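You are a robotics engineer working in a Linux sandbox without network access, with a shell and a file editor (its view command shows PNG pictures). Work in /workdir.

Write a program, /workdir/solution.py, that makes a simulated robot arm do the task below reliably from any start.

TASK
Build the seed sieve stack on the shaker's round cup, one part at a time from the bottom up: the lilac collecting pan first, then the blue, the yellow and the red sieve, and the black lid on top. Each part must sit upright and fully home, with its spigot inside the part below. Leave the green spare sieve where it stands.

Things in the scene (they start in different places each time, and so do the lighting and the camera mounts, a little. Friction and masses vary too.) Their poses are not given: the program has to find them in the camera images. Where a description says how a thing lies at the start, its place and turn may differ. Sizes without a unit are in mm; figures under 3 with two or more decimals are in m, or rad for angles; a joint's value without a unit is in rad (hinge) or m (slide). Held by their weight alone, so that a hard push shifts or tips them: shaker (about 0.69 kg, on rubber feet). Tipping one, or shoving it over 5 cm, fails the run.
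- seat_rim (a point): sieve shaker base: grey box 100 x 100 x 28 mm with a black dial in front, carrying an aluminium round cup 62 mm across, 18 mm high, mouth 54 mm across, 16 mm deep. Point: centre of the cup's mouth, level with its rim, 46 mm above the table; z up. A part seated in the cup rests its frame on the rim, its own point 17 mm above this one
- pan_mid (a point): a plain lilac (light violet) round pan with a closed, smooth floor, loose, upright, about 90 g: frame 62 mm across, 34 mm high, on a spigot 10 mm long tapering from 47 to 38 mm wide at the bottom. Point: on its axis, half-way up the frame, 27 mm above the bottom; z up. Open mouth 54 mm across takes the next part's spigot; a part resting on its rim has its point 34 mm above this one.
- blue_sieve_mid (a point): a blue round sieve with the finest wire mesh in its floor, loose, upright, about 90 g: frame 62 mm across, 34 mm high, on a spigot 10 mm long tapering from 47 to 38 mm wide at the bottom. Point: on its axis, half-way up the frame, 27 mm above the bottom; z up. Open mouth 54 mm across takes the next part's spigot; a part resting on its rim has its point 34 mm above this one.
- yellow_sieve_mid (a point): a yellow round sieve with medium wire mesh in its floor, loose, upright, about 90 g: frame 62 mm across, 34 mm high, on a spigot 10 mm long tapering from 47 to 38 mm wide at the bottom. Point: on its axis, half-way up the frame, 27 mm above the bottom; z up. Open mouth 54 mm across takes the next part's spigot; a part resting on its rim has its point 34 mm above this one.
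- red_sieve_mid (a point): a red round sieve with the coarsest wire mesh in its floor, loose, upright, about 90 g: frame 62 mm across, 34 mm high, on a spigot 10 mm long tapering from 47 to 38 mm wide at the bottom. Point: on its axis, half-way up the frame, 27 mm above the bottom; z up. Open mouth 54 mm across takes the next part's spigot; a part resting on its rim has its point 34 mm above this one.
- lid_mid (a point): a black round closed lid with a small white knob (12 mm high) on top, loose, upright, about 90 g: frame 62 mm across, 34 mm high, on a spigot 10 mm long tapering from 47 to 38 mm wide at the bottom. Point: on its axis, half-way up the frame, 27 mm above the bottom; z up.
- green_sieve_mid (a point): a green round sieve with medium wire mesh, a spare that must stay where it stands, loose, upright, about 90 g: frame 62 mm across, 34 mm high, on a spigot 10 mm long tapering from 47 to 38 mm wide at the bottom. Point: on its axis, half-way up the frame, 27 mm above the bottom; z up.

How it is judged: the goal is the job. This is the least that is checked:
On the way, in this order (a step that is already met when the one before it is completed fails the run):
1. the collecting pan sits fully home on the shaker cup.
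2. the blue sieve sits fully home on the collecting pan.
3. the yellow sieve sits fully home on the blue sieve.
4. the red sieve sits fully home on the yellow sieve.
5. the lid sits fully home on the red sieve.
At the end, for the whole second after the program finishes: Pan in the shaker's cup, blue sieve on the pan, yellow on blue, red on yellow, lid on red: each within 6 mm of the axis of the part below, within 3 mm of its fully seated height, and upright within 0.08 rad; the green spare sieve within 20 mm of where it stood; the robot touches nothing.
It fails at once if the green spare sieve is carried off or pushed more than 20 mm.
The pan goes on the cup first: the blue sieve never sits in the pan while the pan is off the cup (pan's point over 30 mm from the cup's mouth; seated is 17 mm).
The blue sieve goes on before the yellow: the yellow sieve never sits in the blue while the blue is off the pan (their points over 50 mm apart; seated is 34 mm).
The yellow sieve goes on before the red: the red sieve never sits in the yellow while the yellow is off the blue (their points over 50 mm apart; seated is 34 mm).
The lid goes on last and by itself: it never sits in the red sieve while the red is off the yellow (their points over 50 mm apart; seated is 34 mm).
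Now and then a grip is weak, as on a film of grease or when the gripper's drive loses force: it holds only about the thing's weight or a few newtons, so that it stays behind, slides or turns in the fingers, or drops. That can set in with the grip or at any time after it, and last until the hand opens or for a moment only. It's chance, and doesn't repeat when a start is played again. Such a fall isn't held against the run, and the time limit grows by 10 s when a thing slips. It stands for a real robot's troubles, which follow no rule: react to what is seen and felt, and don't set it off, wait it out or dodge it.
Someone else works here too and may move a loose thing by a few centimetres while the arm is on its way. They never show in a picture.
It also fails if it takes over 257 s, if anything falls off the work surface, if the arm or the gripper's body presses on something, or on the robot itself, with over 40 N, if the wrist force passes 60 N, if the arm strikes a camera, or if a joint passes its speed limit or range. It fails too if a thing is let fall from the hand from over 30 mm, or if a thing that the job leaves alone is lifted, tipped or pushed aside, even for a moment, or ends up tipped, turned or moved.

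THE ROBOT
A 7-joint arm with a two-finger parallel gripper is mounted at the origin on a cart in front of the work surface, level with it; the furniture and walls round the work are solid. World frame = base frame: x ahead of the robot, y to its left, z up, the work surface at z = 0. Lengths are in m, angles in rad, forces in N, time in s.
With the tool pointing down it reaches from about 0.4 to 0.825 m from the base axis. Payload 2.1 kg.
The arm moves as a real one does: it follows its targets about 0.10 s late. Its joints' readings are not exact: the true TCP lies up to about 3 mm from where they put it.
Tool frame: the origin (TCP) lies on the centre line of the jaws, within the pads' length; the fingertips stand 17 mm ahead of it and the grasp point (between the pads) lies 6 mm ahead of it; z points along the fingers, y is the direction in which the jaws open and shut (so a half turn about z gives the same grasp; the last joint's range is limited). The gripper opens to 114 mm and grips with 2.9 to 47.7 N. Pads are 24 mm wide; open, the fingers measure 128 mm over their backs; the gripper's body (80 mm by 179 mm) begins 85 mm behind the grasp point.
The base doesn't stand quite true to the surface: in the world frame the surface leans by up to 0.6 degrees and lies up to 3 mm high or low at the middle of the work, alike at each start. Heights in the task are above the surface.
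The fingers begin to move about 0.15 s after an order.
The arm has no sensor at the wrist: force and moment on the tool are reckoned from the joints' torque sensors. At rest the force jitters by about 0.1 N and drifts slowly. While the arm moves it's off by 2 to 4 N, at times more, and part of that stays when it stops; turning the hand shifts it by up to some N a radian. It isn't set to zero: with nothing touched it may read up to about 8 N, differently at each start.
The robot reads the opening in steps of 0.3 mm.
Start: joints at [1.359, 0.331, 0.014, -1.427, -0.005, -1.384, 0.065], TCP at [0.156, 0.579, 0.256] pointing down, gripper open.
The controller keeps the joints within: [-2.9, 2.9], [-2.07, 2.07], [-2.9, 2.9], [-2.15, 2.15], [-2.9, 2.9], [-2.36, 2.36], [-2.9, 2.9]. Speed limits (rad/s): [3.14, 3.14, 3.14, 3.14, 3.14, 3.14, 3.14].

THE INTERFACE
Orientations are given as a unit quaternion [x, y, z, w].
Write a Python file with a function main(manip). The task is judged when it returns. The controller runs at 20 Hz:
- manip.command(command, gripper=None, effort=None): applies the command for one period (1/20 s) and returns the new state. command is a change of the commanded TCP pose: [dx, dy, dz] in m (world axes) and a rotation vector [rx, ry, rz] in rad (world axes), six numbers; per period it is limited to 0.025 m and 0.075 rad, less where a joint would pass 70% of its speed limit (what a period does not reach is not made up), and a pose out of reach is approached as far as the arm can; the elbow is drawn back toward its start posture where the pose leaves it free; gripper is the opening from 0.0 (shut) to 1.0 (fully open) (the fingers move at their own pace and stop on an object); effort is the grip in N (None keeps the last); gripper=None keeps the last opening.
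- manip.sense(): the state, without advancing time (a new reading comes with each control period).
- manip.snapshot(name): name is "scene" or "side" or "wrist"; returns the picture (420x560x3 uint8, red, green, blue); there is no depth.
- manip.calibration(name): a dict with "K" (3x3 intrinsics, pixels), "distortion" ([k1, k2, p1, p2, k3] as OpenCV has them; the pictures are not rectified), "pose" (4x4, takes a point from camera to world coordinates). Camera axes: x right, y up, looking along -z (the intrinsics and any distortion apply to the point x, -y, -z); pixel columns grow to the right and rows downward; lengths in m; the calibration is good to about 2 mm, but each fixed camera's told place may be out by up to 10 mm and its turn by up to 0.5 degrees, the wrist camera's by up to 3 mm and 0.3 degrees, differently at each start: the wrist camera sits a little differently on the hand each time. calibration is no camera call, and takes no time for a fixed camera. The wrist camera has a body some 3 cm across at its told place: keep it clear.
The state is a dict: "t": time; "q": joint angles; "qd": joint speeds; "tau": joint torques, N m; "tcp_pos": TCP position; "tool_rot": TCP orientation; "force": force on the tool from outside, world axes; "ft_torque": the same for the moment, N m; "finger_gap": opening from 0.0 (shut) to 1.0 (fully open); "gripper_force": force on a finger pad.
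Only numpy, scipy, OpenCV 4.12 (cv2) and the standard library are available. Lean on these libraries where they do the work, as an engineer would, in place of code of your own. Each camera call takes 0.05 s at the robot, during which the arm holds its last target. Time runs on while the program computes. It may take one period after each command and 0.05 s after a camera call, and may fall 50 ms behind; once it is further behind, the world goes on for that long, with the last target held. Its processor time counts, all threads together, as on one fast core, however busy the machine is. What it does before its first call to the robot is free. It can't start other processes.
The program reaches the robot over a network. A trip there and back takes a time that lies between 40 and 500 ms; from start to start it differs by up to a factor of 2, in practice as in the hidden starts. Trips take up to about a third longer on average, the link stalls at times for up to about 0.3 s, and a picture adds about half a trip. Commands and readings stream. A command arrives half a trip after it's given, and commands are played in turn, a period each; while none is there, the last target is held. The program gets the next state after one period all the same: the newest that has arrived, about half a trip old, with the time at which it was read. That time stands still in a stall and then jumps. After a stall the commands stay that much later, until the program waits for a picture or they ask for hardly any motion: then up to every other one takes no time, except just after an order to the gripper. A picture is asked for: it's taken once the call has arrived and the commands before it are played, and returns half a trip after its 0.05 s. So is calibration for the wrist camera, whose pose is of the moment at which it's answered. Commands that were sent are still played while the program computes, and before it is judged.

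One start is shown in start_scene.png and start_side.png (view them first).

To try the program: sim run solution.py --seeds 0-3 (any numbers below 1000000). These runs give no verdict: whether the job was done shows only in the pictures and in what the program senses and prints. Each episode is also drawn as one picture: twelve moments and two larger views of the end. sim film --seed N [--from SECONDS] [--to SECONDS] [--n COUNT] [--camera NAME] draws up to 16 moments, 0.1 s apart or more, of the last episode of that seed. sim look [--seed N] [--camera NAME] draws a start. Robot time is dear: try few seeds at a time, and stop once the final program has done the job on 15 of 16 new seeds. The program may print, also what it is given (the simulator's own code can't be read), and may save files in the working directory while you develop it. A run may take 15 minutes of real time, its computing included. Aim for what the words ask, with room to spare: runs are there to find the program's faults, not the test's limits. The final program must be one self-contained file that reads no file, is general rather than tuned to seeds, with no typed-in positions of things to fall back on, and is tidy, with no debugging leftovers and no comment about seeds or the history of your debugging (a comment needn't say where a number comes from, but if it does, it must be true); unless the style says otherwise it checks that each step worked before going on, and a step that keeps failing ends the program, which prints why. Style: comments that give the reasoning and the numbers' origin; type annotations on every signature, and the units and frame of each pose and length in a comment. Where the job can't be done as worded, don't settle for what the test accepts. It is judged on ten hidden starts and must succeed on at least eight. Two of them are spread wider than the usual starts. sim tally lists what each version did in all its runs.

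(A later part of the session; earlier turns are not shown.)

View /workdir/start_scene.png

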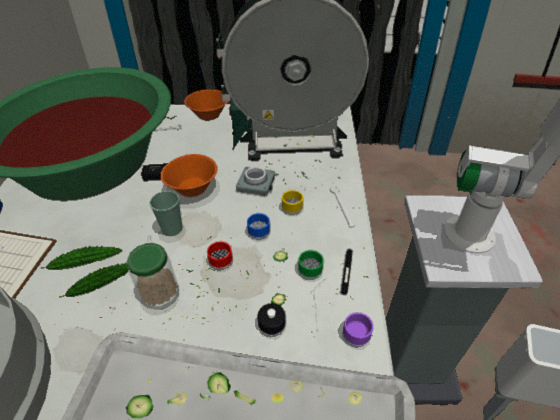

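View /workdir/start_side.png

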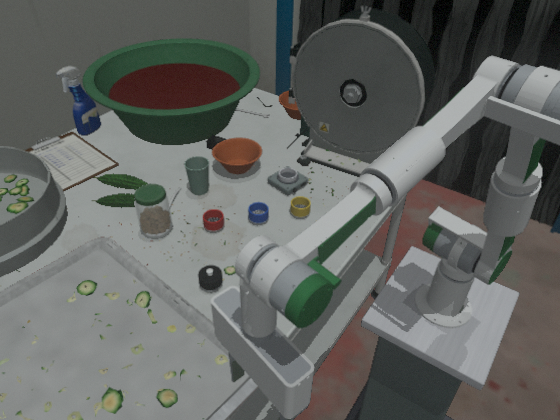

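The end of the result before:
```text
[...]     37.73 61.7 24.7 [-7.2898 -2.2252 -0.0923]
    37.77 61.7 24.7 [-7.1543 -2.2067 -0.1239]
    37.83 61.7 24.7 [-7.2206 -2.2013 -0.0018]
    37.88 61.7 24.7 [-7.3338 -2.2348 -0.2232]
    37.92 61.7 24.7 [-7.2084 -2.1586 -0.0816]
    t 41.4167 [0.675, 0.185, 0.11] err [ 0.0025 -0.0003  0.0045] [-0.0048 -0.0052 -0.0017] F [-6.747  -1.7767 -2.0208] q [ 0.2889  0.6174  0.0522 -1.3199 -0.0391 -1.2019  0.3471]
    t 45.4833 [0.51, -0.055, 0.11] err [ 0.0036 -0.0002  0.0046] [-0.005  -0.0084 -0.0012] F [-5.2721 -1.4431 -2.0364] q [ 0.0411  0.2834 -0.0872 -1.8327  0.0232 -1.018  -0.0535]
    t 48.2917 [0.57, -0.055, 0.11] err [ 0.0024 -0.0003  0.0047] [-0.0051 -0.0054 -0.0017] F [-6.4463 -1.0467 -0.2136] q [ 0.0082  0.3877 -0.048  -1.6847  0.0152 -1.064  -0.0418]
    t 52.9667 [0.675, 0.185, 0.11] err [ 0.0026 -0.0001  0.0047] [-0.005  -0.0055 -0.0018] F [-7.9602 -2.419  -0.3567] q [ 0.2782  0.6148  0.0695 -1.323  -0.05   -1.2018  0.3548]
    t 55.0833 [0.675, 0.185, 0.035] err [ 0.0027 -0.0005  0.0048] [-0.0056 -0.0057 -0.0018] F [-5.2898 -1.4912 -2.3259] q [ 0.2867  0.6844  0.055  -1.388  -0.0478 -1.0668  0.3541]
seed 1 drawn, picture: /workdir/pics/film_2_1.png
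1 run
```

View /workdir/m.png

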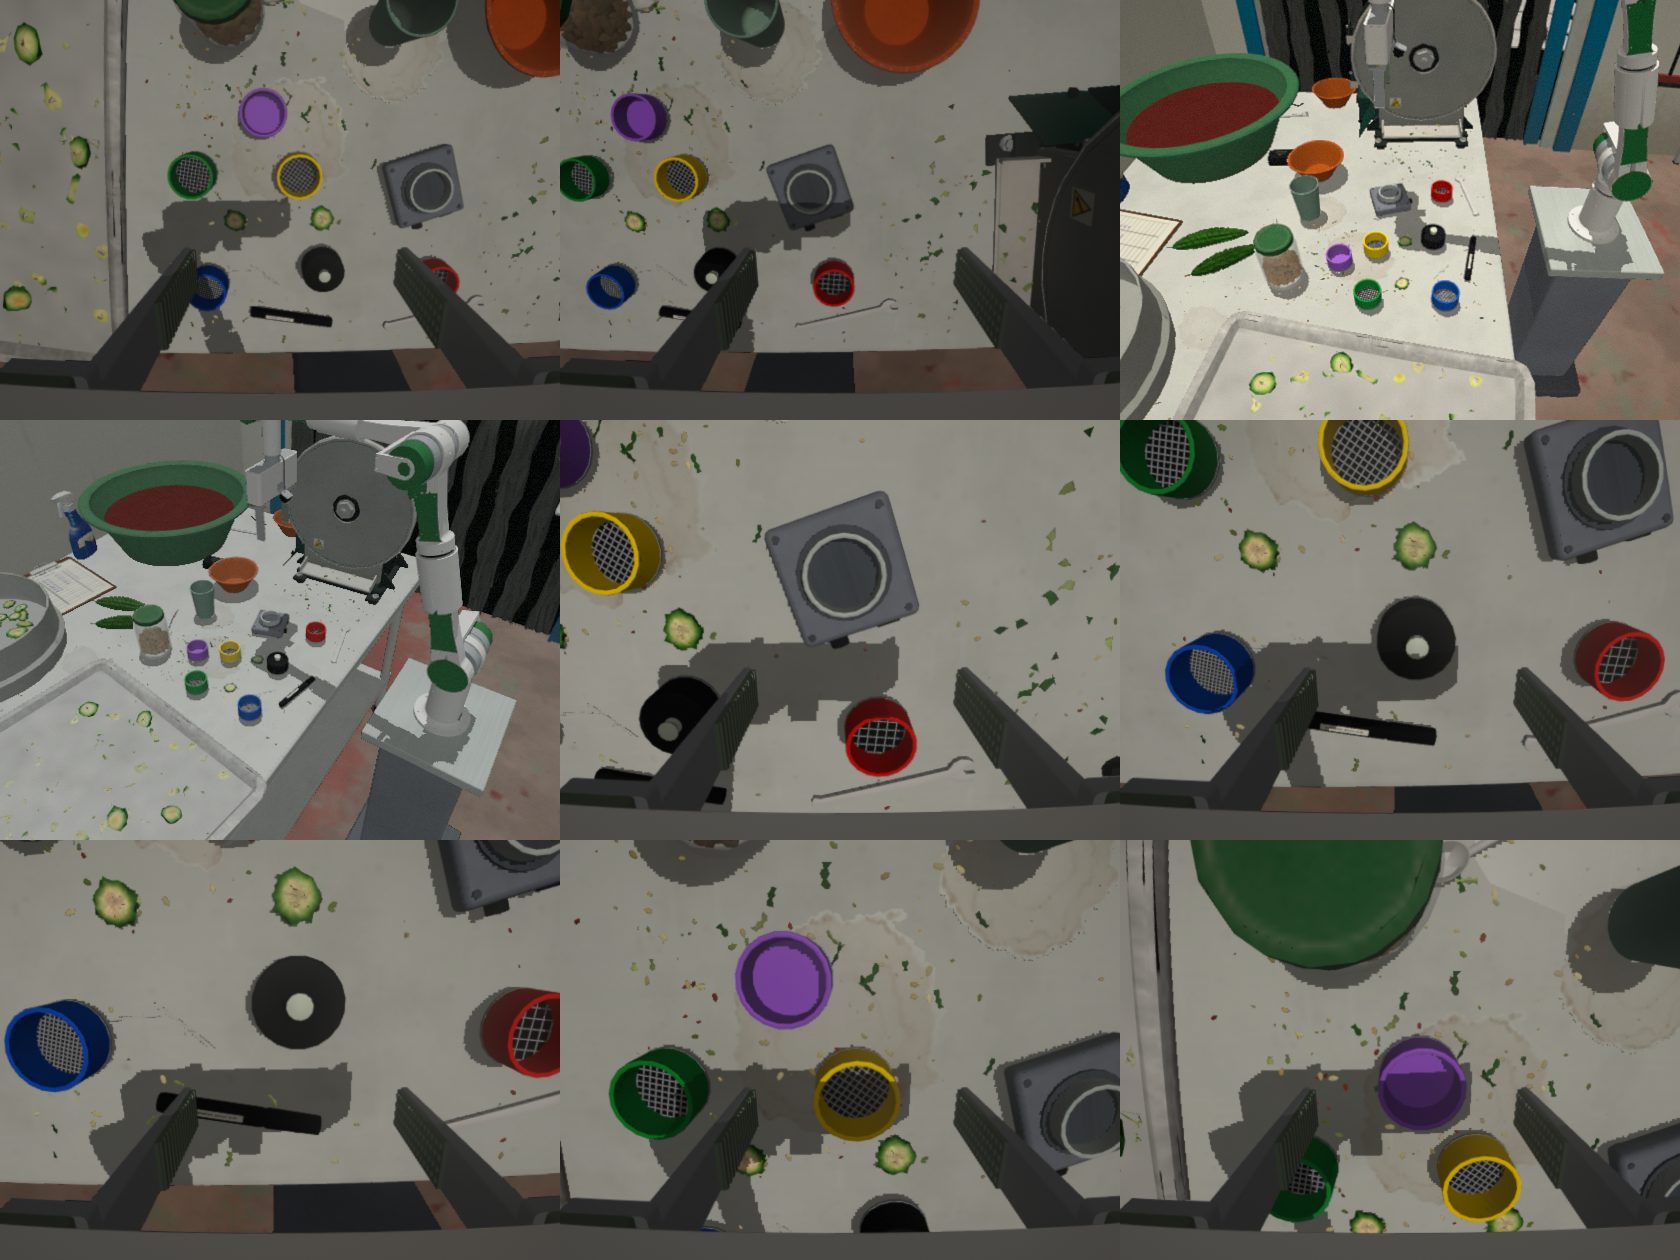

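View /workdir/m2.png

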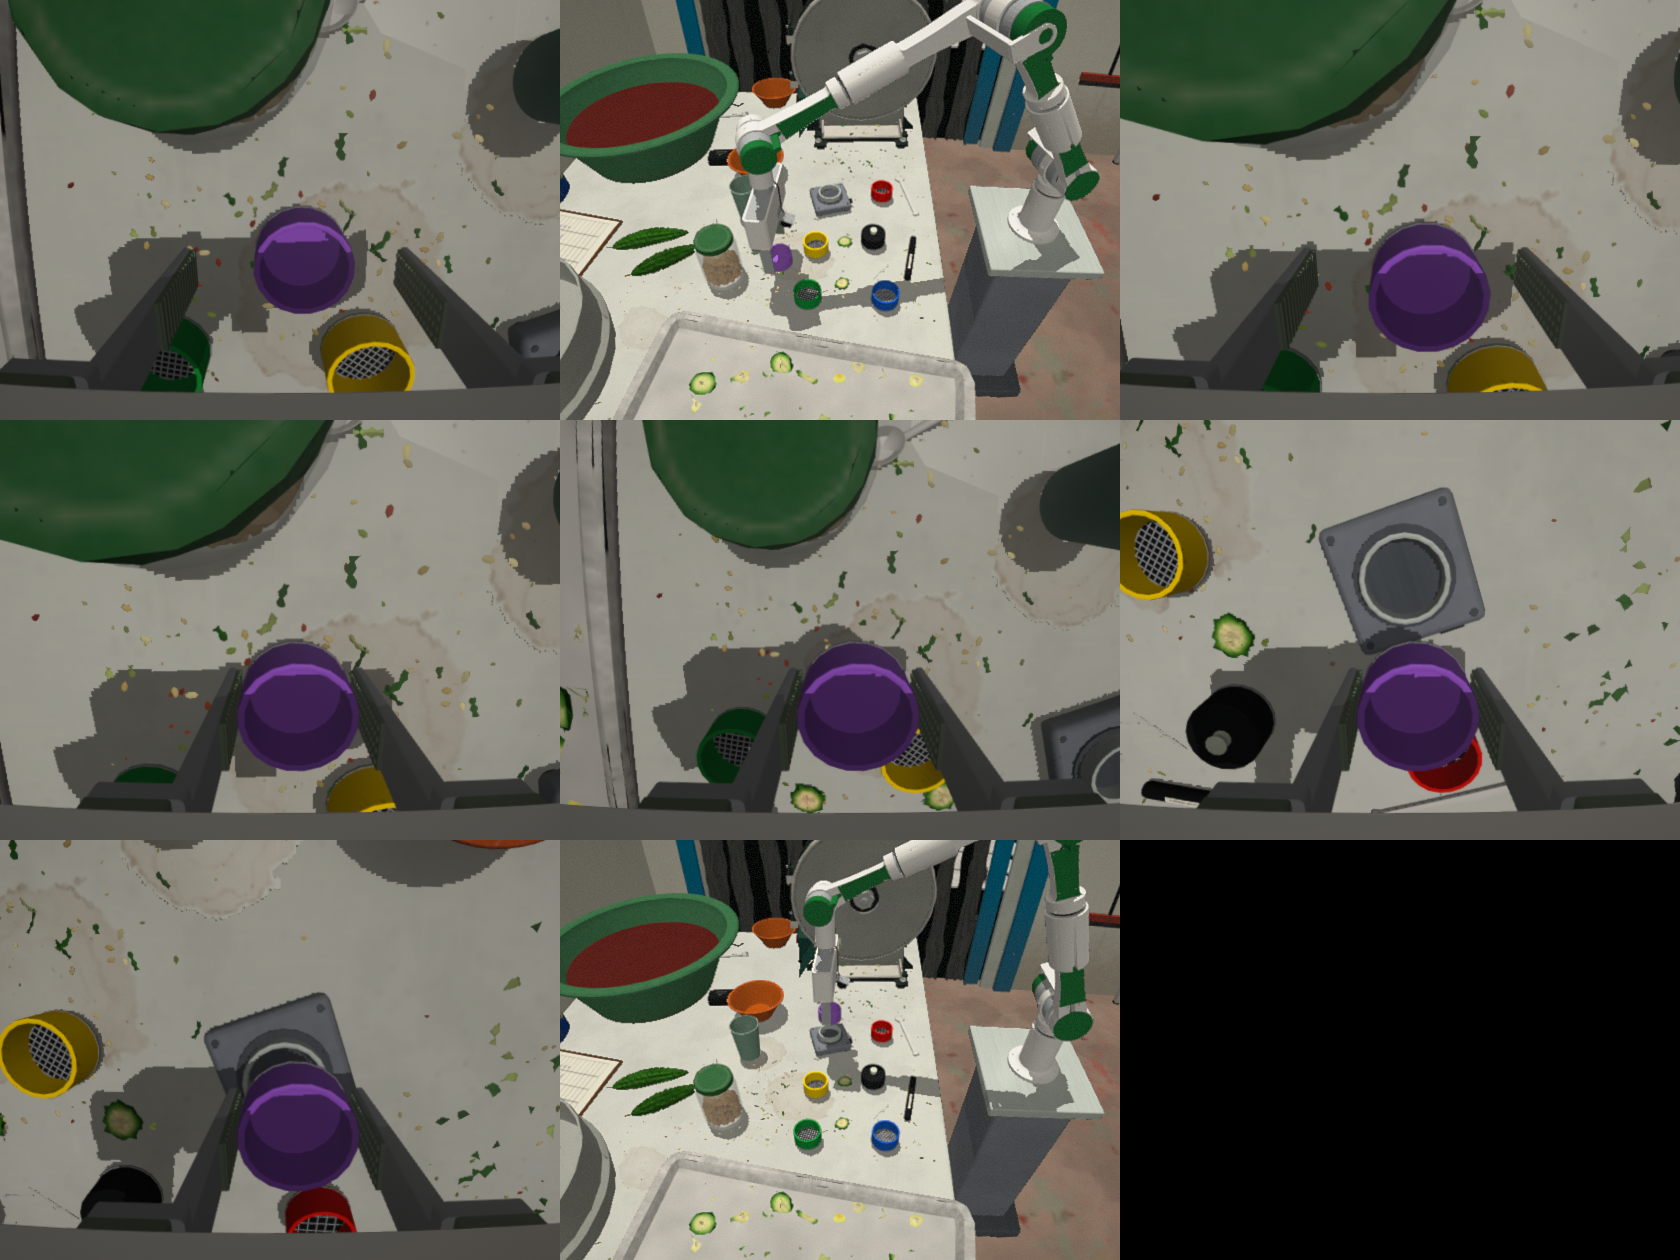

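```bash
cd /workdir; cat > a1.py <<'E'
import pickle,cv2,numpy as np
from scipy.spatial.transform import Rotation as R
np.set_printoptions(precision=4,suppress=True,linewidth=200)
l,S=pickle.load(open('d/p1.pkl','rb'))
for n,im,c,s in S:
    if n!='wrist':continue
    T=np.eye(4);T[:3,:3]=R.from_quat(s['tool_rot']).as_matrix();T[:3,3]=s['tcp_pos']
    H=np.linalg.inv(T)@c['pose'];print(H[:3,3],R.from_matrix(H[:3,:3]).as_rotvec(),s['t'])
import matplotlib
E
python3 a1.py; python3 -c "
import pickle,cv2,numpy as np
np.set_printoptions(precision=4,suppress=True,linewidth=200)
l,S=pickle.load(open('d/p1.pkl','rb'))
cv2.imwrite('m.png',np.hstack([cv2.resize(S[i][1][...,::-1],None,fx=1.7,fy=1.7,interpolation=cv2.INTER_CUBIC) for i in (6,15)]))
for p,s in l[60:135:2]: print(round(s['t'],2),p,s['tcp_pos'],s['force'],np.abs(s['qd']).max())
"
```

View /workdir/m.png

```text
[ 0.0822 -0.0107 -0.1605] [2.0722 2.0732 0.2922] 7.6833
[ 0.0822 -0.0107 -0.1605] [2.0722 2.0732 0.2922] 11.5333
[ 0.0822 -0.0107 -0.1605] [2.0722 2.0732 0.2922] 16.7667
[ 0.0822 -0.0107 -0.1605] [2.0722 2.0732 0.2922] 20.1083
[ 0.0822 -0.0107 -0.1605] [2.0722 2.0732 0.2922] 22.9
[ 0.0822 -0.0107 -0.1605] [2.0722 2.0732 0.2922] 26.5167
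[ 0.0822 -0.0107 -0.1605] [2.0722 2.0732 0.2922] 29.35
[ 0.0822 -0.0107 -0.1605] [2.0722 2.0732 0.2922] 32.15
[ 0.0822 -0.0107 -0.1605] [2.0722 2.0731 0.2922] 36.425
[ 0.0822 -0.0107 -0.1605] [2.0722 2.0732 0.2922] 39.275
[ 0.0822 -0.0107 -0.1605] [2.0722 2.0732 0.2922] 42.7833
[ 0.0822 -0.0107 -0.1605] [2.0722 2.0732 0.2922] 46.8333
[ 0.0822 -0.0107 -0.1605] [2.0722 2.0732 0.2922] 49.6333
3.62 [0.45 0.4  0.33] [0.4531 0.401  0.3338] [-3.4613 -2.4904 -1.6557] 0.0632581846499694
3.72 [0.4504 0.3993 0.33  ] [0.4533 0.401  0.3346] [-4.0322 -2.3104 -2.3891] 0.0594707805175182
3.83 [0.453  0.3942 0.33  ] [0.4531 0.4005 0.3348] [-4.0894 -1.07   -3.6609] 0.057426142053659146
3.93 [0.458  0.3845 0.33  ] [0.4528 0.4001 0.3348] [-3.8837 -1.1286 -2.0309] 0.05539917422535164
4.03 [0.4651 0.371  0.33  ] [0.4527 0.3998 0.3348] [-4.5429 -1.165  -2.2164] 0.05373477337149068
4.13 [0.4737 0.3544 0.33  ] [0.4526 0.3998 0.3347] [-4.2115 -0.9863 -2.6794] 0.05151776673592029
4.22 [0.4837 0.3352 0.33  ] [0.4526 0.3997 0.3347] [-4.2706 -0.908  -2.7263] 0.049322301675925766
4.33 [0.4946 0.3142 0.33  ] [0.4526 0.3994 0.3346] [-4.9672 -0.6788 -2.4987] 0.030505546081867268
4.43 [0.5062 0.292  0.33  ] [0.4532 0.3972 0.3345] [-5.495  -1.4013 -3.0516] 0.0987140849549216
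4.53 [0.518  0.2693 0.33  ] [0.4579 0.3886 0.3345] [-5.3088 -1.4536 -1.941 ] 0.15644301215303702
4.63 [0.5297 0.2468 0.33  ] [0.4651 0.3752 0.3346] [-4.8027 -2.2288 -0.5418] 0.20921796713428528
4.7 [0.5409 0.2251 0.33  ] [0.471  0.3642 0.3346] [-5.292  -2.0012 -1.6315] 0.23485016295465957
4.83 [0.5514 0.205  0.33  ] [0.4843 0.339  0.3347] [-5.1921 -1.8409  0.4975] 0.27936851407395424
4.93 [0.5608 0.187  0.33  ] [0.4952 0.318  0.3348] [-6.043  -1.8637 -1.491 ] 0.30608281988010555
5.03 [0.5687 0.1718 0.33  ] [0.5057 0.2977 0.3348] [-5.0506 -0.9136 -1.5589] 0.32909204646714335
5.12 [0.5747 0.1601 0.33  ] [0.5173 0.275  0.3351] [-4.7234 -1.0957  0.2167] 0.3444162695767445
5.22 [0.5786 0.1526 0.33  ] [0.5273 0.2536 0.3355] [-5.6874  0.0188 -0.829 ] 0.35199278585336413
5.33 [0.58 0.15 0.33] [0.5399 0.227  0.335 ] [-7.4593 -1.4546 -1.034 ] 0.36307357655822436
5.42 [0.58 0.15 0.33] [0.5499 0.207  0.335 ] [-7.877  -1.7073 -1.3608] 0.36883006767177745
5.53 [0.58 0.15 0.33] [0.5596 0.1878 0.3351] [-6.4904 -0.6201 -0.213 ] 0.30807155720573876
5.63 [0.58 0.15 0.33] [0.5686 0.1708 0.3351] [-7.6921 -2.1405 -0.1924] 0.2608704426082272
5.72 [0.58 0.15 0.33] [0.5749 0.1602 0.3351] [-7.3382 -0.8152 -0.1562] 0.20425786195107387
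5.83 [0.58 0.15 0.33] [0.5801 0.1508 0.335 ] [-7.1896 -0.9755 -1.1642] 0.14172599983095352
5.93 [0.58 0.15 0.33] [0.5821 0.1484 0.3347] [-8.8888  0.1789 -0.7582] 0.08581473114893295
6.03 [0.58 0.15 0.33] [0.5826 0.1493 0.3343] [-8.909  -1.4133 -0.1674] 0.09480737860476207
6.12 [0.58 0.15 0.33] [0.5829 0.1503 0.334 ] [-8.3655 -1.6917 -0.8593] 0.08572384605439554
6.2 [0.58 0.15 0.33] [0.5832 0.151  0.3337] [-9.6028 -1.5325 -0.7452] 0.08011011931356202
6.33 [0.58 0.15 0.33] [0.5835 0.1518 0.3343] [-9.8009 -1.1989 -1.4182] 0.07364380361954032
7.78 [0.58   0.1468 0.33  ] [0.5826 0.1496 0.3346] [-6.4343 -0.859  -0.4239] 0.001021018926176633
7.88 [0.58   0.1379 0.33  ] [0.5826 0.1496 0.3346] [-6.382  -0.8513 -0.3209] 0.0009599764895927734
7.96 [0.58  0.124 0.33 ] [0.5826 0.1496 0.3346] [-6.3664 -0.9852 -0.4847] 0.0014251942383328457
8.08 [0.58   0.1061 0.33  ] [0.5826 0.1496 0.3346] [-6.2686 -0.9303 -0.1429] 0.0009378966463412572
8.18 [0.58   0.0852 0.33  ] [0.5826 0.1496 0.3346] [-6.0998 -0.8582 -0.1468] 0.0007978459352574859
8.28 [0.58  0.062 0.33 ] [0.5825 0.1496 0.3346] [-6.7651 -1.0788  0.1537] 0.03170399062722907
8.38 [0.58   0.0375 0.33  ] [0.5824 0.1467 0.3344] [-7.0322  0.1029  0.04  ] 0.0943336886389517
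8.48 [0.58   0.0125 0.33  ] [0.5824 0.1392 0.3345] [-6.538   0.1035  0.3512] 0.16536373003951438
8.58 [ 0.58  -0.012  0.33 ] [0.5825 0.1265 0.3345] [-7.2196 -0.4659 -1.5092] 0.24605216866289936
8.68 [ 0.58   -0.0352  0.33  ] [0.5825 0.1111 0.3345] [-7.3806 -1.6845 -1.0148] 0.31660685181640336
Traceback (most recent call last):
  File "/workdir/a1.py", line 9, in <module>
    import matplotlib
ModuleNotFoundError: No module named 'matplotlib'
```

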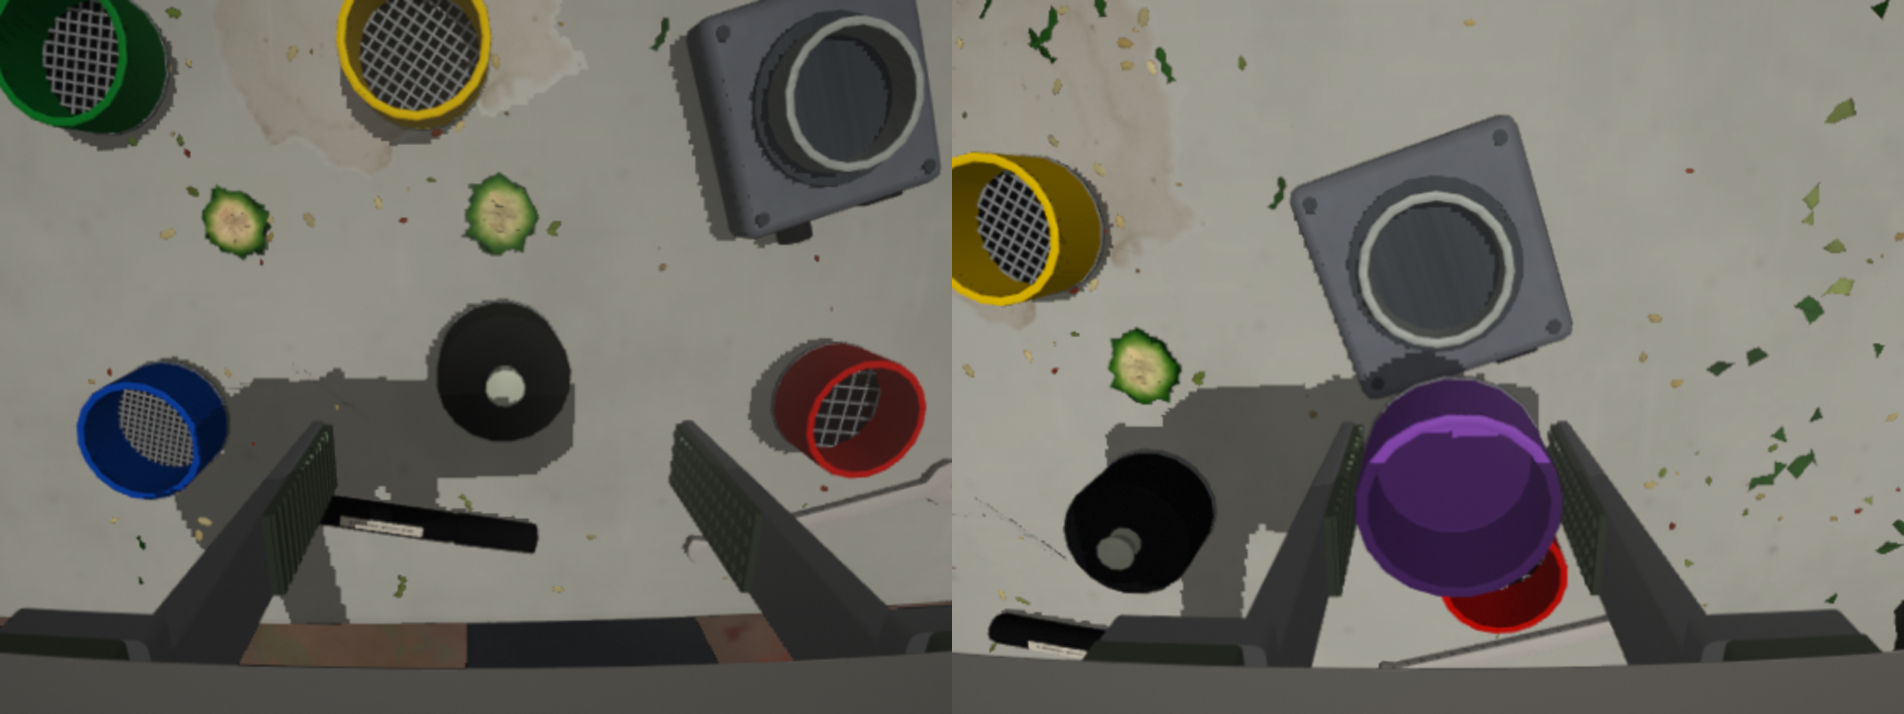

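```bash
cd /workdir; cat > p_head.py <<'E'
"""Stack the pan, three sieves and the lid on the sieve shaker's cup.

Method
  * A survey with the wrist camera finds the cup, the parts and the tall clutter.
  * Each part is measured again from just above, then gripped across its frame.
  * Beside the stack, one picture shows both the held part and the rim that is to take
    it. Only their difference matters, so the camera's mounting error cancels.
  * The part is lowered until the rim is felt, let go, and checked in a last picture.
  * A part that was moved, slipped or dropped is looked for and picked up again.

Units and frames: lengths in m, angles in rad, forces in N, times in s.
  world  the robot's base: x ahead, y left, z up, the work surface near z = 0
  tool   origin at the TCP, z along the fingers, y along the jaws' travel, and +x
         toward the wrist camera
  part   origin on the axis half-way up the frame (its "mid"), z toward the mouth
"""
from __future__ import annotations

from dataclasses import dataclass
from typing import Any, Callable

import cv2
import numpy as np
from scipy.ndimage import gaussian_filter1d
from scipy.optimize import least_squares
from scipy.spatial.transform import Rotation

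cv2.setNumThreads(1)  # all threads' time is charged, so more of them gain nothing

Array = np.ndarray
UP = np.array([0.0, 0.0, 1.0])  # world

# Sizes from the task description, in m.
FRAME_R = 0.031       # outer radius of a frame, and of the cup
MOUTH_R = 0.027       # inner radius of a mouth
HALF_FRAME = 0.017    # from a part's mid to its rim, or to the underside of its frame
MID_HEIGHT = 0.027    # from the bottom of the spigot to the mid
KNOB_HEIGHT = 0.012
CUP_HEIGHT = 0.046    # the cup's rim above the surface
SHAKER_R = 0.071      # half the diagonal of the shaker's box
MAX_GAP = 0.114       # jaws fully open
TIP_AHEAD = 0.017     # fingertips along tool z
GRASP_AHEAD = 0.006   # grasp point along tool z
PERIOD = 0.05         # control period, s

ORDER = ("pan", "blue", "yellow", "red", "lid")
LOOSE = ORDER + ("green",)
# Hue of each coloured part in degrees, read off wrist pictures.
HUES = {"pan": 273.0, "blue": 220.0, "yellow": 48.0, "red": 0.0, "green": 134.0}


class Setback(Exception):
    """A step did not work; the part may be tried again."""


class GiveUp(Exception):
    """The job cannot go on."""


E
cat > p_vision.py <<'E'
# --------------------------------------------------------------------------- vision

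class View:
    """One undistorted picture with the geometry needed to measure in it."""

    def __init__(self, picture: Array, calibration: dict[str, Any], pose: Array) -> None:
        # pose: 4x4, camera to world, m. The flip gives OpenCV's axes (y down, z ahead).
        self.K = np.asarray(calibration["K"], float)
        self.axes = pose[:3, :3] * [1.0, -1.0, -1.0]
        self.origin = pose[:3, 3]
        self.rgb = cv2.undistort(picture, self.K, calibration["distortion"]).astype(np.float32)
        self.value = self.rgb.max(axis=2)
        self.clear = np.zeros(self.value.shape, np.uint8)  # 1 where the scene is visible
        self.clear[3:-3, 3:-3] = 1
        # The pale table fills much of every picture, so an upper percentile is its brightness.
        self.table_value = float(np.percentile(self.value[::4, ::4], 75))

    def project(self, points: Array) -> Array:
        """World points (..., 3), m, to pixels (..., 2)."""
        local = (points - self.origin) @ self.axes
        depth = np.maximum(local[..., 2:], 1e-3)
        return local[..., :2] / depth * np.diag(self.K)[:2] + self.K[:2, 2]

    def on_plane(self, pixel: Array, height: float) -> Array:
        """The world point, m, at z = height that is seen at this pixel."""
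        ray = self.axes @ np.linalg.solve(self.K, np.append(pixel, 1.0))
        return self.origin + ray * (height - self.origin[2]) / ray[2]

    def scale(self, point: Array) -> float:
        """Pixels per m at the depth of a world point."""
        return float(self.K[0, 0] / max((point - self.origin) @ self.axes[:, 2], 0.05))

    def mask_hand(self, tcp: Array, rotation: Rotation, gap: float) -> None:
        """Mark the pixels that the hand hides. tcp: world, m; gap: jaw opening, m."""
        inner = gap / 2
        # Solids as (half width in x, y from, y to, z) slices in the tool frame, m,
        # matched to the hand's outline in wrist pictures.
        solids = [[(0.040, -0.09, 0.09, -0.112), (0.0, -0.09, 0.09, -0.125)]]
        for side in (-1.0, 1.0):
            solids.append([(0.012, side * inner, side * (inner + 0.007), TIP_AHEAD),
                           (0.016, side * inner, side * (inner + 0.016), -0.079)])
            solids.append([(0.020, side * inner, side * (inner + 0.040), -0.079),
                           (0.020, side * inner, side * (inner + 0.040), -0.110)])
        hidden = np.zeros_like(self.clear)
        for solid in solids:
            corners = [(x, y, z) for w, y0, y1, z in solid for x in (-w, w) for y in (y0, y1)]
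            pixels = self.project(tcp + rotation.apply(corners)).astype(np.int32)
            cv2.fillConvexPoly(hidden, cv2.convexHull(pixels), 1)
        # 3 mm of camera error is about 6 pixels at the fingertips.
        self.clear[cv2.dilate(hidden, disc(6)) > 0] = 0

    def chroma(self, name: str) -> Array:
        """How much of a part's colour each pixel holds, in grey levels; 0 for other hues.

        It is linear in the pixel, so a blurred edge keeps its true place.
        """
        red, green, blue = cv2.split(self.rgb)
        a, b = red - (green + blue) / 2, (green - blue) * 0.866
        hue = np.radians(HUES[name])
        cos, sin = float(np.cos(hue)), float(np.sin(hue))
        # The factor 2.5 shuts out hues over 22 degrees away, such as the orange bowls'.
        return np.maximum(a * cos + b * sin - 2.5 * np.abs(b * cos - a * sin), 0.0)


@dataclass
class Sighting:
    """A measured pose."""
    point: Array    # world, m: a part's mid, or the centre of the cup's rim
    axis: Array     # world unit vector of the part's z
    match: float    # share of the visible outline that lies on an edge in the picture
    visible: float  # share of the outline that is in view

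    @property
    def quality(self) -> float:
        """One figure by which to rank sightings."""
        return self.match * self.visible


def disc(radius: int) -> Array:
    """A round structuring element; radius in pixels."""
    return cv2.getStructuringElement(cv2.MORPH_ELLIPSE, (2 * radius + 1, 2 * radius + 1))


def sample(image: Array, pixels: Array) -> Array:
    """Bilinear samples at a (rows, columns, 2) array of pixels; 0 outside the image."""
    return cv2.remap(image, pixels.astype(np.float32), None, cv2.INTER_LINEAR)


def circle(radius: float, height: float, axis: Array = UP, count: int = 48) -> Array:
    """Points (count, 3), m, on a circle round `axis`, lying `height` along it."""
    across = np.cross(axis, [1.0, 0.0, 0.0] if abs(axis[0]) < 0.9 else [0.0, 1.0, 0.0])
    across /= np.linalg.norm(across)
    angles = np.linspace(0.0, 2 * np.pi, count, endpoint=False)[:, None]
    return radius * (np.cos(angles) * across + np.sin(angles) * np.cross(axis, across)) + height * axis


def outline(view: View, name: str, point: Array, axis: Array) -> tuple[Array, Array]:
    """A thing's expected edges: offsets from `point` (world axes, m) and outward image normals."""
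    if name == "cup":
        # The cup is as grey as its box, but its rim is a bright ring with two edges.
        outer, inner = circle(FRAME_R, 0.0), circle(MOUTH_R, 0.0)
        normals = view.project(point + outer) - view.project(point + inner)
        normals /= np.linalg.norm(normals, axis=1, keepdims=True)
        return np.vstack([outer, inner]), np.vstack([normals, -normals])
    rims = np.vstack([circle(FRAME_R, HALF_FRAME, axis), circle(FRAME_R, -HALF_FRAME, axis)])
    pixels = view.project(point + rims)
    hull = cv2.convexHull(pixels.astype(np.float32), returnPoints=False).ravel()
    hull = np.append(hull, hull[0])
    steps = np.diff(pixels[hull], axis=0)
    arc = np.append(0.0, np.cumsum(np.linalg.norm(steps, axis=1)))
    stations = (np.arange(80) + 0.5) / 80 * arc[-1]
    offsets = np.column_stack([np.interp(stations, arc, rims[hull, k]) for k in range(3)])
    tangents = steps[np.searchsorted(arc, stations) - 1]
    normals = tangents[:, ::-1] * [1.0, -1.0]
    return offsets, normals / np.linalg.norm(normals, axis=1, keepdims=True)


def edge_image(view: View, name: str, point: Array) -> Array:
    """A positive image that is high on the thing near `point` (world, m) and falls at its edge."""
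    if name == "cup":
        return view.value + 10.0
    if name != "lid":
        return view.chroma(name) + 6.0  # the offset keeps noise from passing for contrast
    # Only the step up from the lid's own black counts, not the edges of shadows.
    black = float(np.percentile(sample(view.value, view.project(point + circle(0.02, 0.0))[None]), 70))
    return 2.2 * black + 25.0 - np.clip(view.value, black, 2.2 * black + 15.0)


def find_edges(image: Array, pixels: Array, normals: Array, reach: float) -> tuple[Array, Array]:
    """The strongest fall within `reach` pixels along each normal: its offset and its contrast."""
    steps = np.arange(-np.ceil(reach) - 2.0, np.ceil(reach) + 2.1, 0.5)
    profiles = sample(image, pixels[:, None] + normals[:, None] * steps[:, None]) + 1e-3
    # The edge is chosen by ratio, which shadows leave alone, and placed by difference.
    contrast = -gaussian_filter1d(np.log(profiles), 1.5, order=1)
    best = contrast[:, 4:-4].argmax(axis=1) + 4
    window = best[:, None] + np.arange(-3, 4)
    fall = np.maximum(np.take_along_axis(-np.gradient(profiles, axis=1), window, 1), 1e-6) ** 2
    return (fall * steps[window]).sum(1) / fall.sum(1), contrast[np.arange(len(best)), best]


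def fit(view: View, name: str, point: Array, axis: Array = UP, lying: bool = False) -> Sighting | None:
    """Refine a rough pose (world, m) by pulling the model's outline onto the picture's edges.

    The known size gives the depth. With `lying`, the axis may also turn about the vertical.
    """
    image = edge_image(view, name, point)
    # Search distances in m. The cup's first guess is closer, and its ring is only 4 mm wide.
    for reach in (0.003, 0.002, 0.001) if name == "cup" else (0.009, 0.005, 0.003, 0.0015):
        offsets, normals = outline(view, name, point, axis)
        pixels = view.project(point + offsets)
        seen = sample(view.clear, pixels[None])[0] > 0
        shift, contrast = find_edges(image, pixels, normals, max(reach * view.scale(point), 2.0))
        use = seen & (contrast > 0.03)
        if use.sum() < 20:
            return None
        edges = pixels + normals * shift[:, None]

        def misfit(change: Array) -> Array:
            """Pixel errors for a shift (world, mm) and a turn (0.03 rad is about 1 mm of outline)."""
            turned = Rotation.from_rotvec(UP * 0.03 * change[3:].sum()).apply(offsets[use])
            moved = view.project(point + change[:3] / 1000 + turned)
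            return ((moved - edges[use]) * normals[use]).sum(axis=1)

        result = least_squares(misfit, np.zeros(4 if lying else 3), loss="cauchy", max_nfev=12,
                               f_scale=max(0.5, 0.25 * reach * view.scale(point)), xtol=1e-3, ftol=1e-3)
        point = point + result.x[:3] / 1000
        axis = Rotation.from_rotvec(UP * 0.03 * result.x[3:].sum()).apply(axis)
    return Sighting(point, axis, float((np.abs(result.fun) < 1.2).sum() / seen.sum()), float(seen.mean()))


def cup_guesses(view: View, height: float) -> list[Array]:
    """Centres (world, m) of the best grey rings of the cup's size at z = height."""
    cell = 0.002
    steps = np.arange(-0.32, 0.32, cell)
    grid = np.stack(np.meshgrid(steps, steps, [0.0], indexing="ij"), axis=-1)[:, :, 0]
    grid = grid + view.on_plane(view.K[:2, 2], height)
    pixels = view.project(grid)
    # The smallest channel is dark on coloured rims, which leaves the aluminium one.
    level = np.log(sample(view.rgb.min(axis=2), pixels) + 30.0).astype(np.float32)
    level = cv2.GaussianBlur(level, (0, 0), 0.6)
    score = np.zeros_like(level)
    for direction in circle(1.0, 0.0, count=24)[:, :2] / cell:
        inside, rim, outside = (
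            cv2.warpAffine(level, np.array([[1, 0, -r * direction[1]], [0, 1, -r * direction[0]]]),
                           level.shape, borderMode=cv2.BORDER_REPLICATE) for r in (0.024, 0.029, 0.034))
        # Clipping rewards a whole faint ring over a few strong streaks.
        score += np.clip(rim - np.maximum(inside, outside), -0.1, 0.2)
    rows, columns = np.nonzero((score == cv2.dilate(score, disc(8))) & (score > 0.8))
    return [grid[rows[k], columns[k]] for k in np.argsort(-score[rows, columns])[:2]]


def part_guesses(view: View, name: str, height: float) -> list[Array]:
    """Centres (world, m, at z = height) of the patches with a part's colour and about its size."""
    if name == "lid":
        # Black lies between a twentieth and a third of the table's brightness, by the light.
        masks = [view.value < share * view.table_value for share in (0.18, 0.3, 0.42)]
    else:
        masks = [view.chroma(name) > 0.22 * view.value + 4.0]
    guesses: list[Array] = []
    for mask in masks:
        mask = mask.astype(np.uint8) & view.clear
        if name == "lid":  # cut off thin dark things that touch it
            size = view.scale(view.on_plane(view.K[:2, 2], height))
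            mask = cv2.morphologyEx(mask, cv2.MORPH_OPEN, disc(int(0.006 * size) + 1))
        else:
            mask = cv2.morphologyEx(mask, cv2.MORPH_CLOSE, disc(1))
        for contour in cv2.findContours(mask, cv2.RETR_EXTERNAL, cv2.CHAIN_APPROX_SIMPLE)[0]:
            moments = cv2.moments(cv2.convexHull(contour))
            if moments["m00"] < 300:
                continue
            centre = view.on_plane(np.array([moments["m10"], moments["m01"]]) / moments["m00"], height)
            area = moments["m00"] / (np.pi * (FRAME_R * view.scale(centre)) ** 2)
            if 0.4 < area < 2.4 and all(np.linalg.norm(centre - g) > 0.004 for g in guesses):
                guesses.append(centre)
    return guesses


def shows_knob(view: View, seen: Sighting) -> bool:
    """Whether the lid's white knob is where this pose puts it."""
    knob = view.project(seen.point + circle(0.003, HALF_FRAME + KNOB_HEIGHT, seen.axis))
    top = view.project(seen.point + circle(0.022, HALF_FRAME, seen.axis))
    return bool(np.median(sample(view.value, knob[None])) > 1.5 * np.median(sample(view.value, top[None])) + 8)


def locate(view: View, name: str, height: float, near: Array | None = None,
           within: float = 0.1) -> Sighting | None:
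    """Find an upright thing whose point is at about z = height (world, m).

    With `near` (world, m), only places up to `within` m from it are considered.
    """
    guesses = cup_guesses(view, height) if name == "cup" else part_guesses(view, name, height)
    if near is not None:
        guesses = [g for g in guesses if distance(g, near) < within] + [near]
    fits = [fit(view, name, guess) for guess in guesses]
    good = [s for s in fits if s and s.match > 0.65 and s.visible > 0.45
            and abs(s.point[2] - height) < 0.04 and (name != "lid" or shows_knob(view, s))]
    return max(good, key=lambda s: s.quality, default=None)


def distance(a: Array, b: Array) -> float:
    """Horizontal distance between two world points, m."""
    return float(np.linalg.norm(a[:2] - b[:2]))


def tall_clutter(views: list[View]) -> Array:
    """World (x, y) points, m, on the outlines of whatever stands taller than the parts.

    A place is empty if any camera sees bare table through it. What no camera can see
    through, and at least two look at, is taken to be solid.
    """
    cell = 0.0125
    # The grid covers the arm's reach and the hand's overhang.
    x, y = np.meshgrid(np.arange(0.3, 0.95, cell), np.arange(-0.55, 0.55, cell))
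    tables = [((v.value > 0.7 * v.table_value) & (v.rgb.min(axis=2) > 0.72 * v.value)).astype(np.uint8)
              for v in views]
    solid = np.zeros(x.shape, np.uint8)
    for height in (0.08, 0.11, 0.14):  # round the level of the hand's body at a grasp
        looks, empty = np.zeros(x.shape, int), np.zeros(x.shape, bool)
        for view, table in zip(views, tables):
            pixels = view.project(np.dstack([x, y, np.full_like(x, height)]))
            seen = sample(view.clear, pixels) > 0
            looks += seen
            empty |= seen & (sample(table, pixels) > 0)
        layer = ((looks >= 2) & ~empty).astype(np.uint8)
        solid |= cv2.morphologyEx(layer, cv2.MORPH_OPEN, np.ones((3, 3), np.uint8))
    border = solid > cv2.erode(solid, disc(1))
    return np.column_stack([x[border], y[border]])


E
cat p_head.py p_vision.py > vis.py
cat > t1.py <<'E'
import pickle,time
from vis import *
np.set_printoptions(precision=1,suppress=True,linewidth=200)
l,S=pickle.load(open('d/p1.pkl','rb'))
out=[];V=[]
for i,(n,im,c,s) in enumerate(S):
    v=View(im,c,c['pose']);V.append(v)
    if n!='wrist':continue
    v.mask_hand(s['tcp_pos'],Rotation.from_quat(s['tool_rot']),s['finger_gap']*.114)
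    o=(v.rgb*(.6+.4*v.clear[...,None])+40*(1-v.clear[...,None])*[0,0,1]).astype('u1')[...,::-1].copy()
    print(i)
    for name in LOOSE+('cup',):
        t=time.process_time()
        r=locate(v,name,.046 if name=='cup' else s['tcp_pos'][2]-.01 if name=='pan' and i>13 else .027)
        t=time.process_time()-t
        if r:
            print('  ',name,r.point*1000,'%.2f %.2f  %.0fms'%(r.match,r.visible,t*1e3),Rotation.from_quat(s['tool_rot']).inv().apply(r.point-s['tcp_pos'])*1000 if name=='pan' and i>11 else '')
            for p in v.project(r.point+outline(v,name,r.point,r.axis)[0]): o[np.clip(int(round(p[1])),0,419),np.clip(int(round(p[0])),0,559)]=255
    out.append(o)
cv2.imwrite('m.png',np.vstack([np.hstack([out[k] for k in r]) for r in ((0,1,2),(3,8,11))]))
print(tall_clutter(V[:3]).round(3).tolist())
E
python3 t1.py
```

View /workdir/m.png

```text
1
   pan [669.8 183.   20.3] 1.00 1.00  13ms 
   blue [406.2 275.9  15.3] 1.00 0.56  13ms 
   yellow [584.1 134.1  19.2] 0.97 1.00  10ms 
   lid [435.5  95.8   8.5] 1.00 1.00  35ms 
   green [584.7 286.3  13.5] 0.99 1.00  10ms 
   cup [566.9 -49.2  41.8] 1.00 1.00  50ms 
2
   pan [668.2 190.2  17.1] 1.00 1.00  12ms 
   blue [403.8 284.3  14.1] 1.00 1.00  10ms 
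   yellow [582.6 139.8  19.2] 1.00 1.00  9ms 
   red [414.6 -78.7  16.3] 1.00 1.00  8ms 
   green [583.3 294.   15.3] 1.00 0.57  13ms 
   cup [565.2 -46.9  41.6] 0.89 1.00  53ms 
5
   yellow [584.7 138.1  25.5] 1.00 0.74  11ms 
   red [417.  -79.6  21.6] 1.00 1.00  11ms 
   cup [566.3 -47.1  45.1] 1.00 1.00  58ms 
6
   blue [411.2 277.6  23.1] 1.00 1.00  9ms 
   yellow [587.5 136.2  25.9] 0.90 0.60  10ms 
   red [420.3 -82.2  21.3] 1.00 1.00  9ms 
   lid [442.3  98.6  21.4] 1.00 1.00  33ms 
   cup [568.6 -47.2  45.9] 1.00 0.80  51ms 
7
   blue [411.8 277.4  23.5] 1.00 0.80  10ms 
   red [421.3 -80.   25.2] 0.98 0.55  13ms 
   lid [443.2  98.9  22.2] 1.00 1.00  16ms 
8
   pan [669.6 182.9  26.6] 1.00 1.00  13ms 
   yellow [584.8 134.3  26.2] 1.00 1.00  10ms 
   green [584.8 285.3  24.9] 1.00 1.00  10ms 
   cup [566.2 -49.8  44.8] 0.95 0.46  55ms 
9
   pan [668.3 180.7  25.4] 1.00 1.00  12ms 
   yellow [583.2 132.3  25.8] 0.98 0.68  12ms 
10
   pan [668.1 181.4  26. ] 1.00 1.00  13ms 
12
   pan [668.1 181.2  26.8] 1.00 1.00  14ms [-9.4  3.4 10.7]
13
   pan [668.6 186.6  26.7] 1.00 0.66  12ms [-8.9 -2.3 10.8]
14
   pan [668.8 186.9 103.9] 1.00 0.66  12ms [-8.8 -2.3 10.8]
15
   pan [503.7 -53.1 103.8] 0.98 0.66  12ms [-8.9 -2.3 10.8]
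   yellow [584.8 137.1  27.6] 1.00 0.59  11ms 
   lid [434.2 105.5  14.5] 0.98 0.74  25ms 
   cup [566.3 -47.3  45.5] 1.00 1.00  54ms 
16
   pan [563.9 -53.  103.7] 1.00 0.66  13ms [-8.9 -2.4 10.7]
   yellow [583.7 138.1  25.7] 1.00 0.72  10ms 
[[0.4, -0.463], [0.413, -0.463], [0.425, -0.463], [0.438, -0.463], [0.45, -0.463], [0.4, -0.45], [0.463, -0.45], [0.475, -0.45], [0.488, -0.45], [0.5, -0.45], [0.4, -0.438], [0.513, -0.438], [0.525, -0.438], [0.538, -0.438], [0.55, -0.438], [0.563, -0.438], [0.413, -0.425], [0.575, -0.425], [0.588, -0.425], [0.6, -0.425], [0.613, -0.425], [0.413, -0.413], [0.625, -0.413], [0.638, -0.413], [0.65, -0.413], [0.663, -0.413], [0.675, -0.413], [0.425, -0.4], [0.688, -0.4], [0.7, -0.4], [0.438, -0.388], [0.7, -0.388], [0.438, -0.375], [0.7, -0.375], [0.45, -0.363], [0.688, -0.363], [0.463, -0.35], [0.688, -0.35], [0.475, -0.338], [0.688, -0.338], [0.475, -0.325], [0.488, -0.325], [0.5, -0.325], [0.513, -0.325], [0.525, -0.325], [0.688, -0.325], [0.538, -0.313], [0.55, -0.313], [0.563, -0.313], [0.575, -0.313], [0.588, -0.313], [0.6, -0.313], [0.613, -0.313], [0.688, -0.313], [0.625, -0.3], [0.688, -0.3], [0.625, -0.288], [0.663, -0.288], [0.675, -0.288], [0.625, -0.275], [0.638, -0.275], [0.65, -0.275], [0.75, -0.213], [0.763, -0.213], [0.775, -0.213], [0.738, -0.2], [0.775, -0.2], [0.738, -0.188], [0.775, -0.188], [0.725, -0.175], [0.775, -0.175], [0.725, -0.163], [0.775, -0.163], [0.725, -0.15], [0.775, -0.15], [0.713, -0.138], [0.775, -0.138], [0.713, -0.125], [0.775, -0.125], [0.713, -0.113], [0.775, -0.113], [0.713, -0.1], [0.775, -0.1], [0.725, -0.088], [0.738, -0.088], [0.775, -0.088], [0.75, -0.075], [0.763, -0.075], [0.775, -0.075], [0.55, 0.237], [0.563, 0.237], [0.575, 0.237], [0.75, 0.237], [0.763, 0.237], [0.775, 0.237], [0.55, 0.25], [0.575, 0.25], [0.75, 0.25], [0.775, 0.25], [0.55, 0.262], [0.563, 0.262], [0.575, 0.262], [0.75, 0.262], [0.763, 0.262], [0.775, 0.262]]
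```

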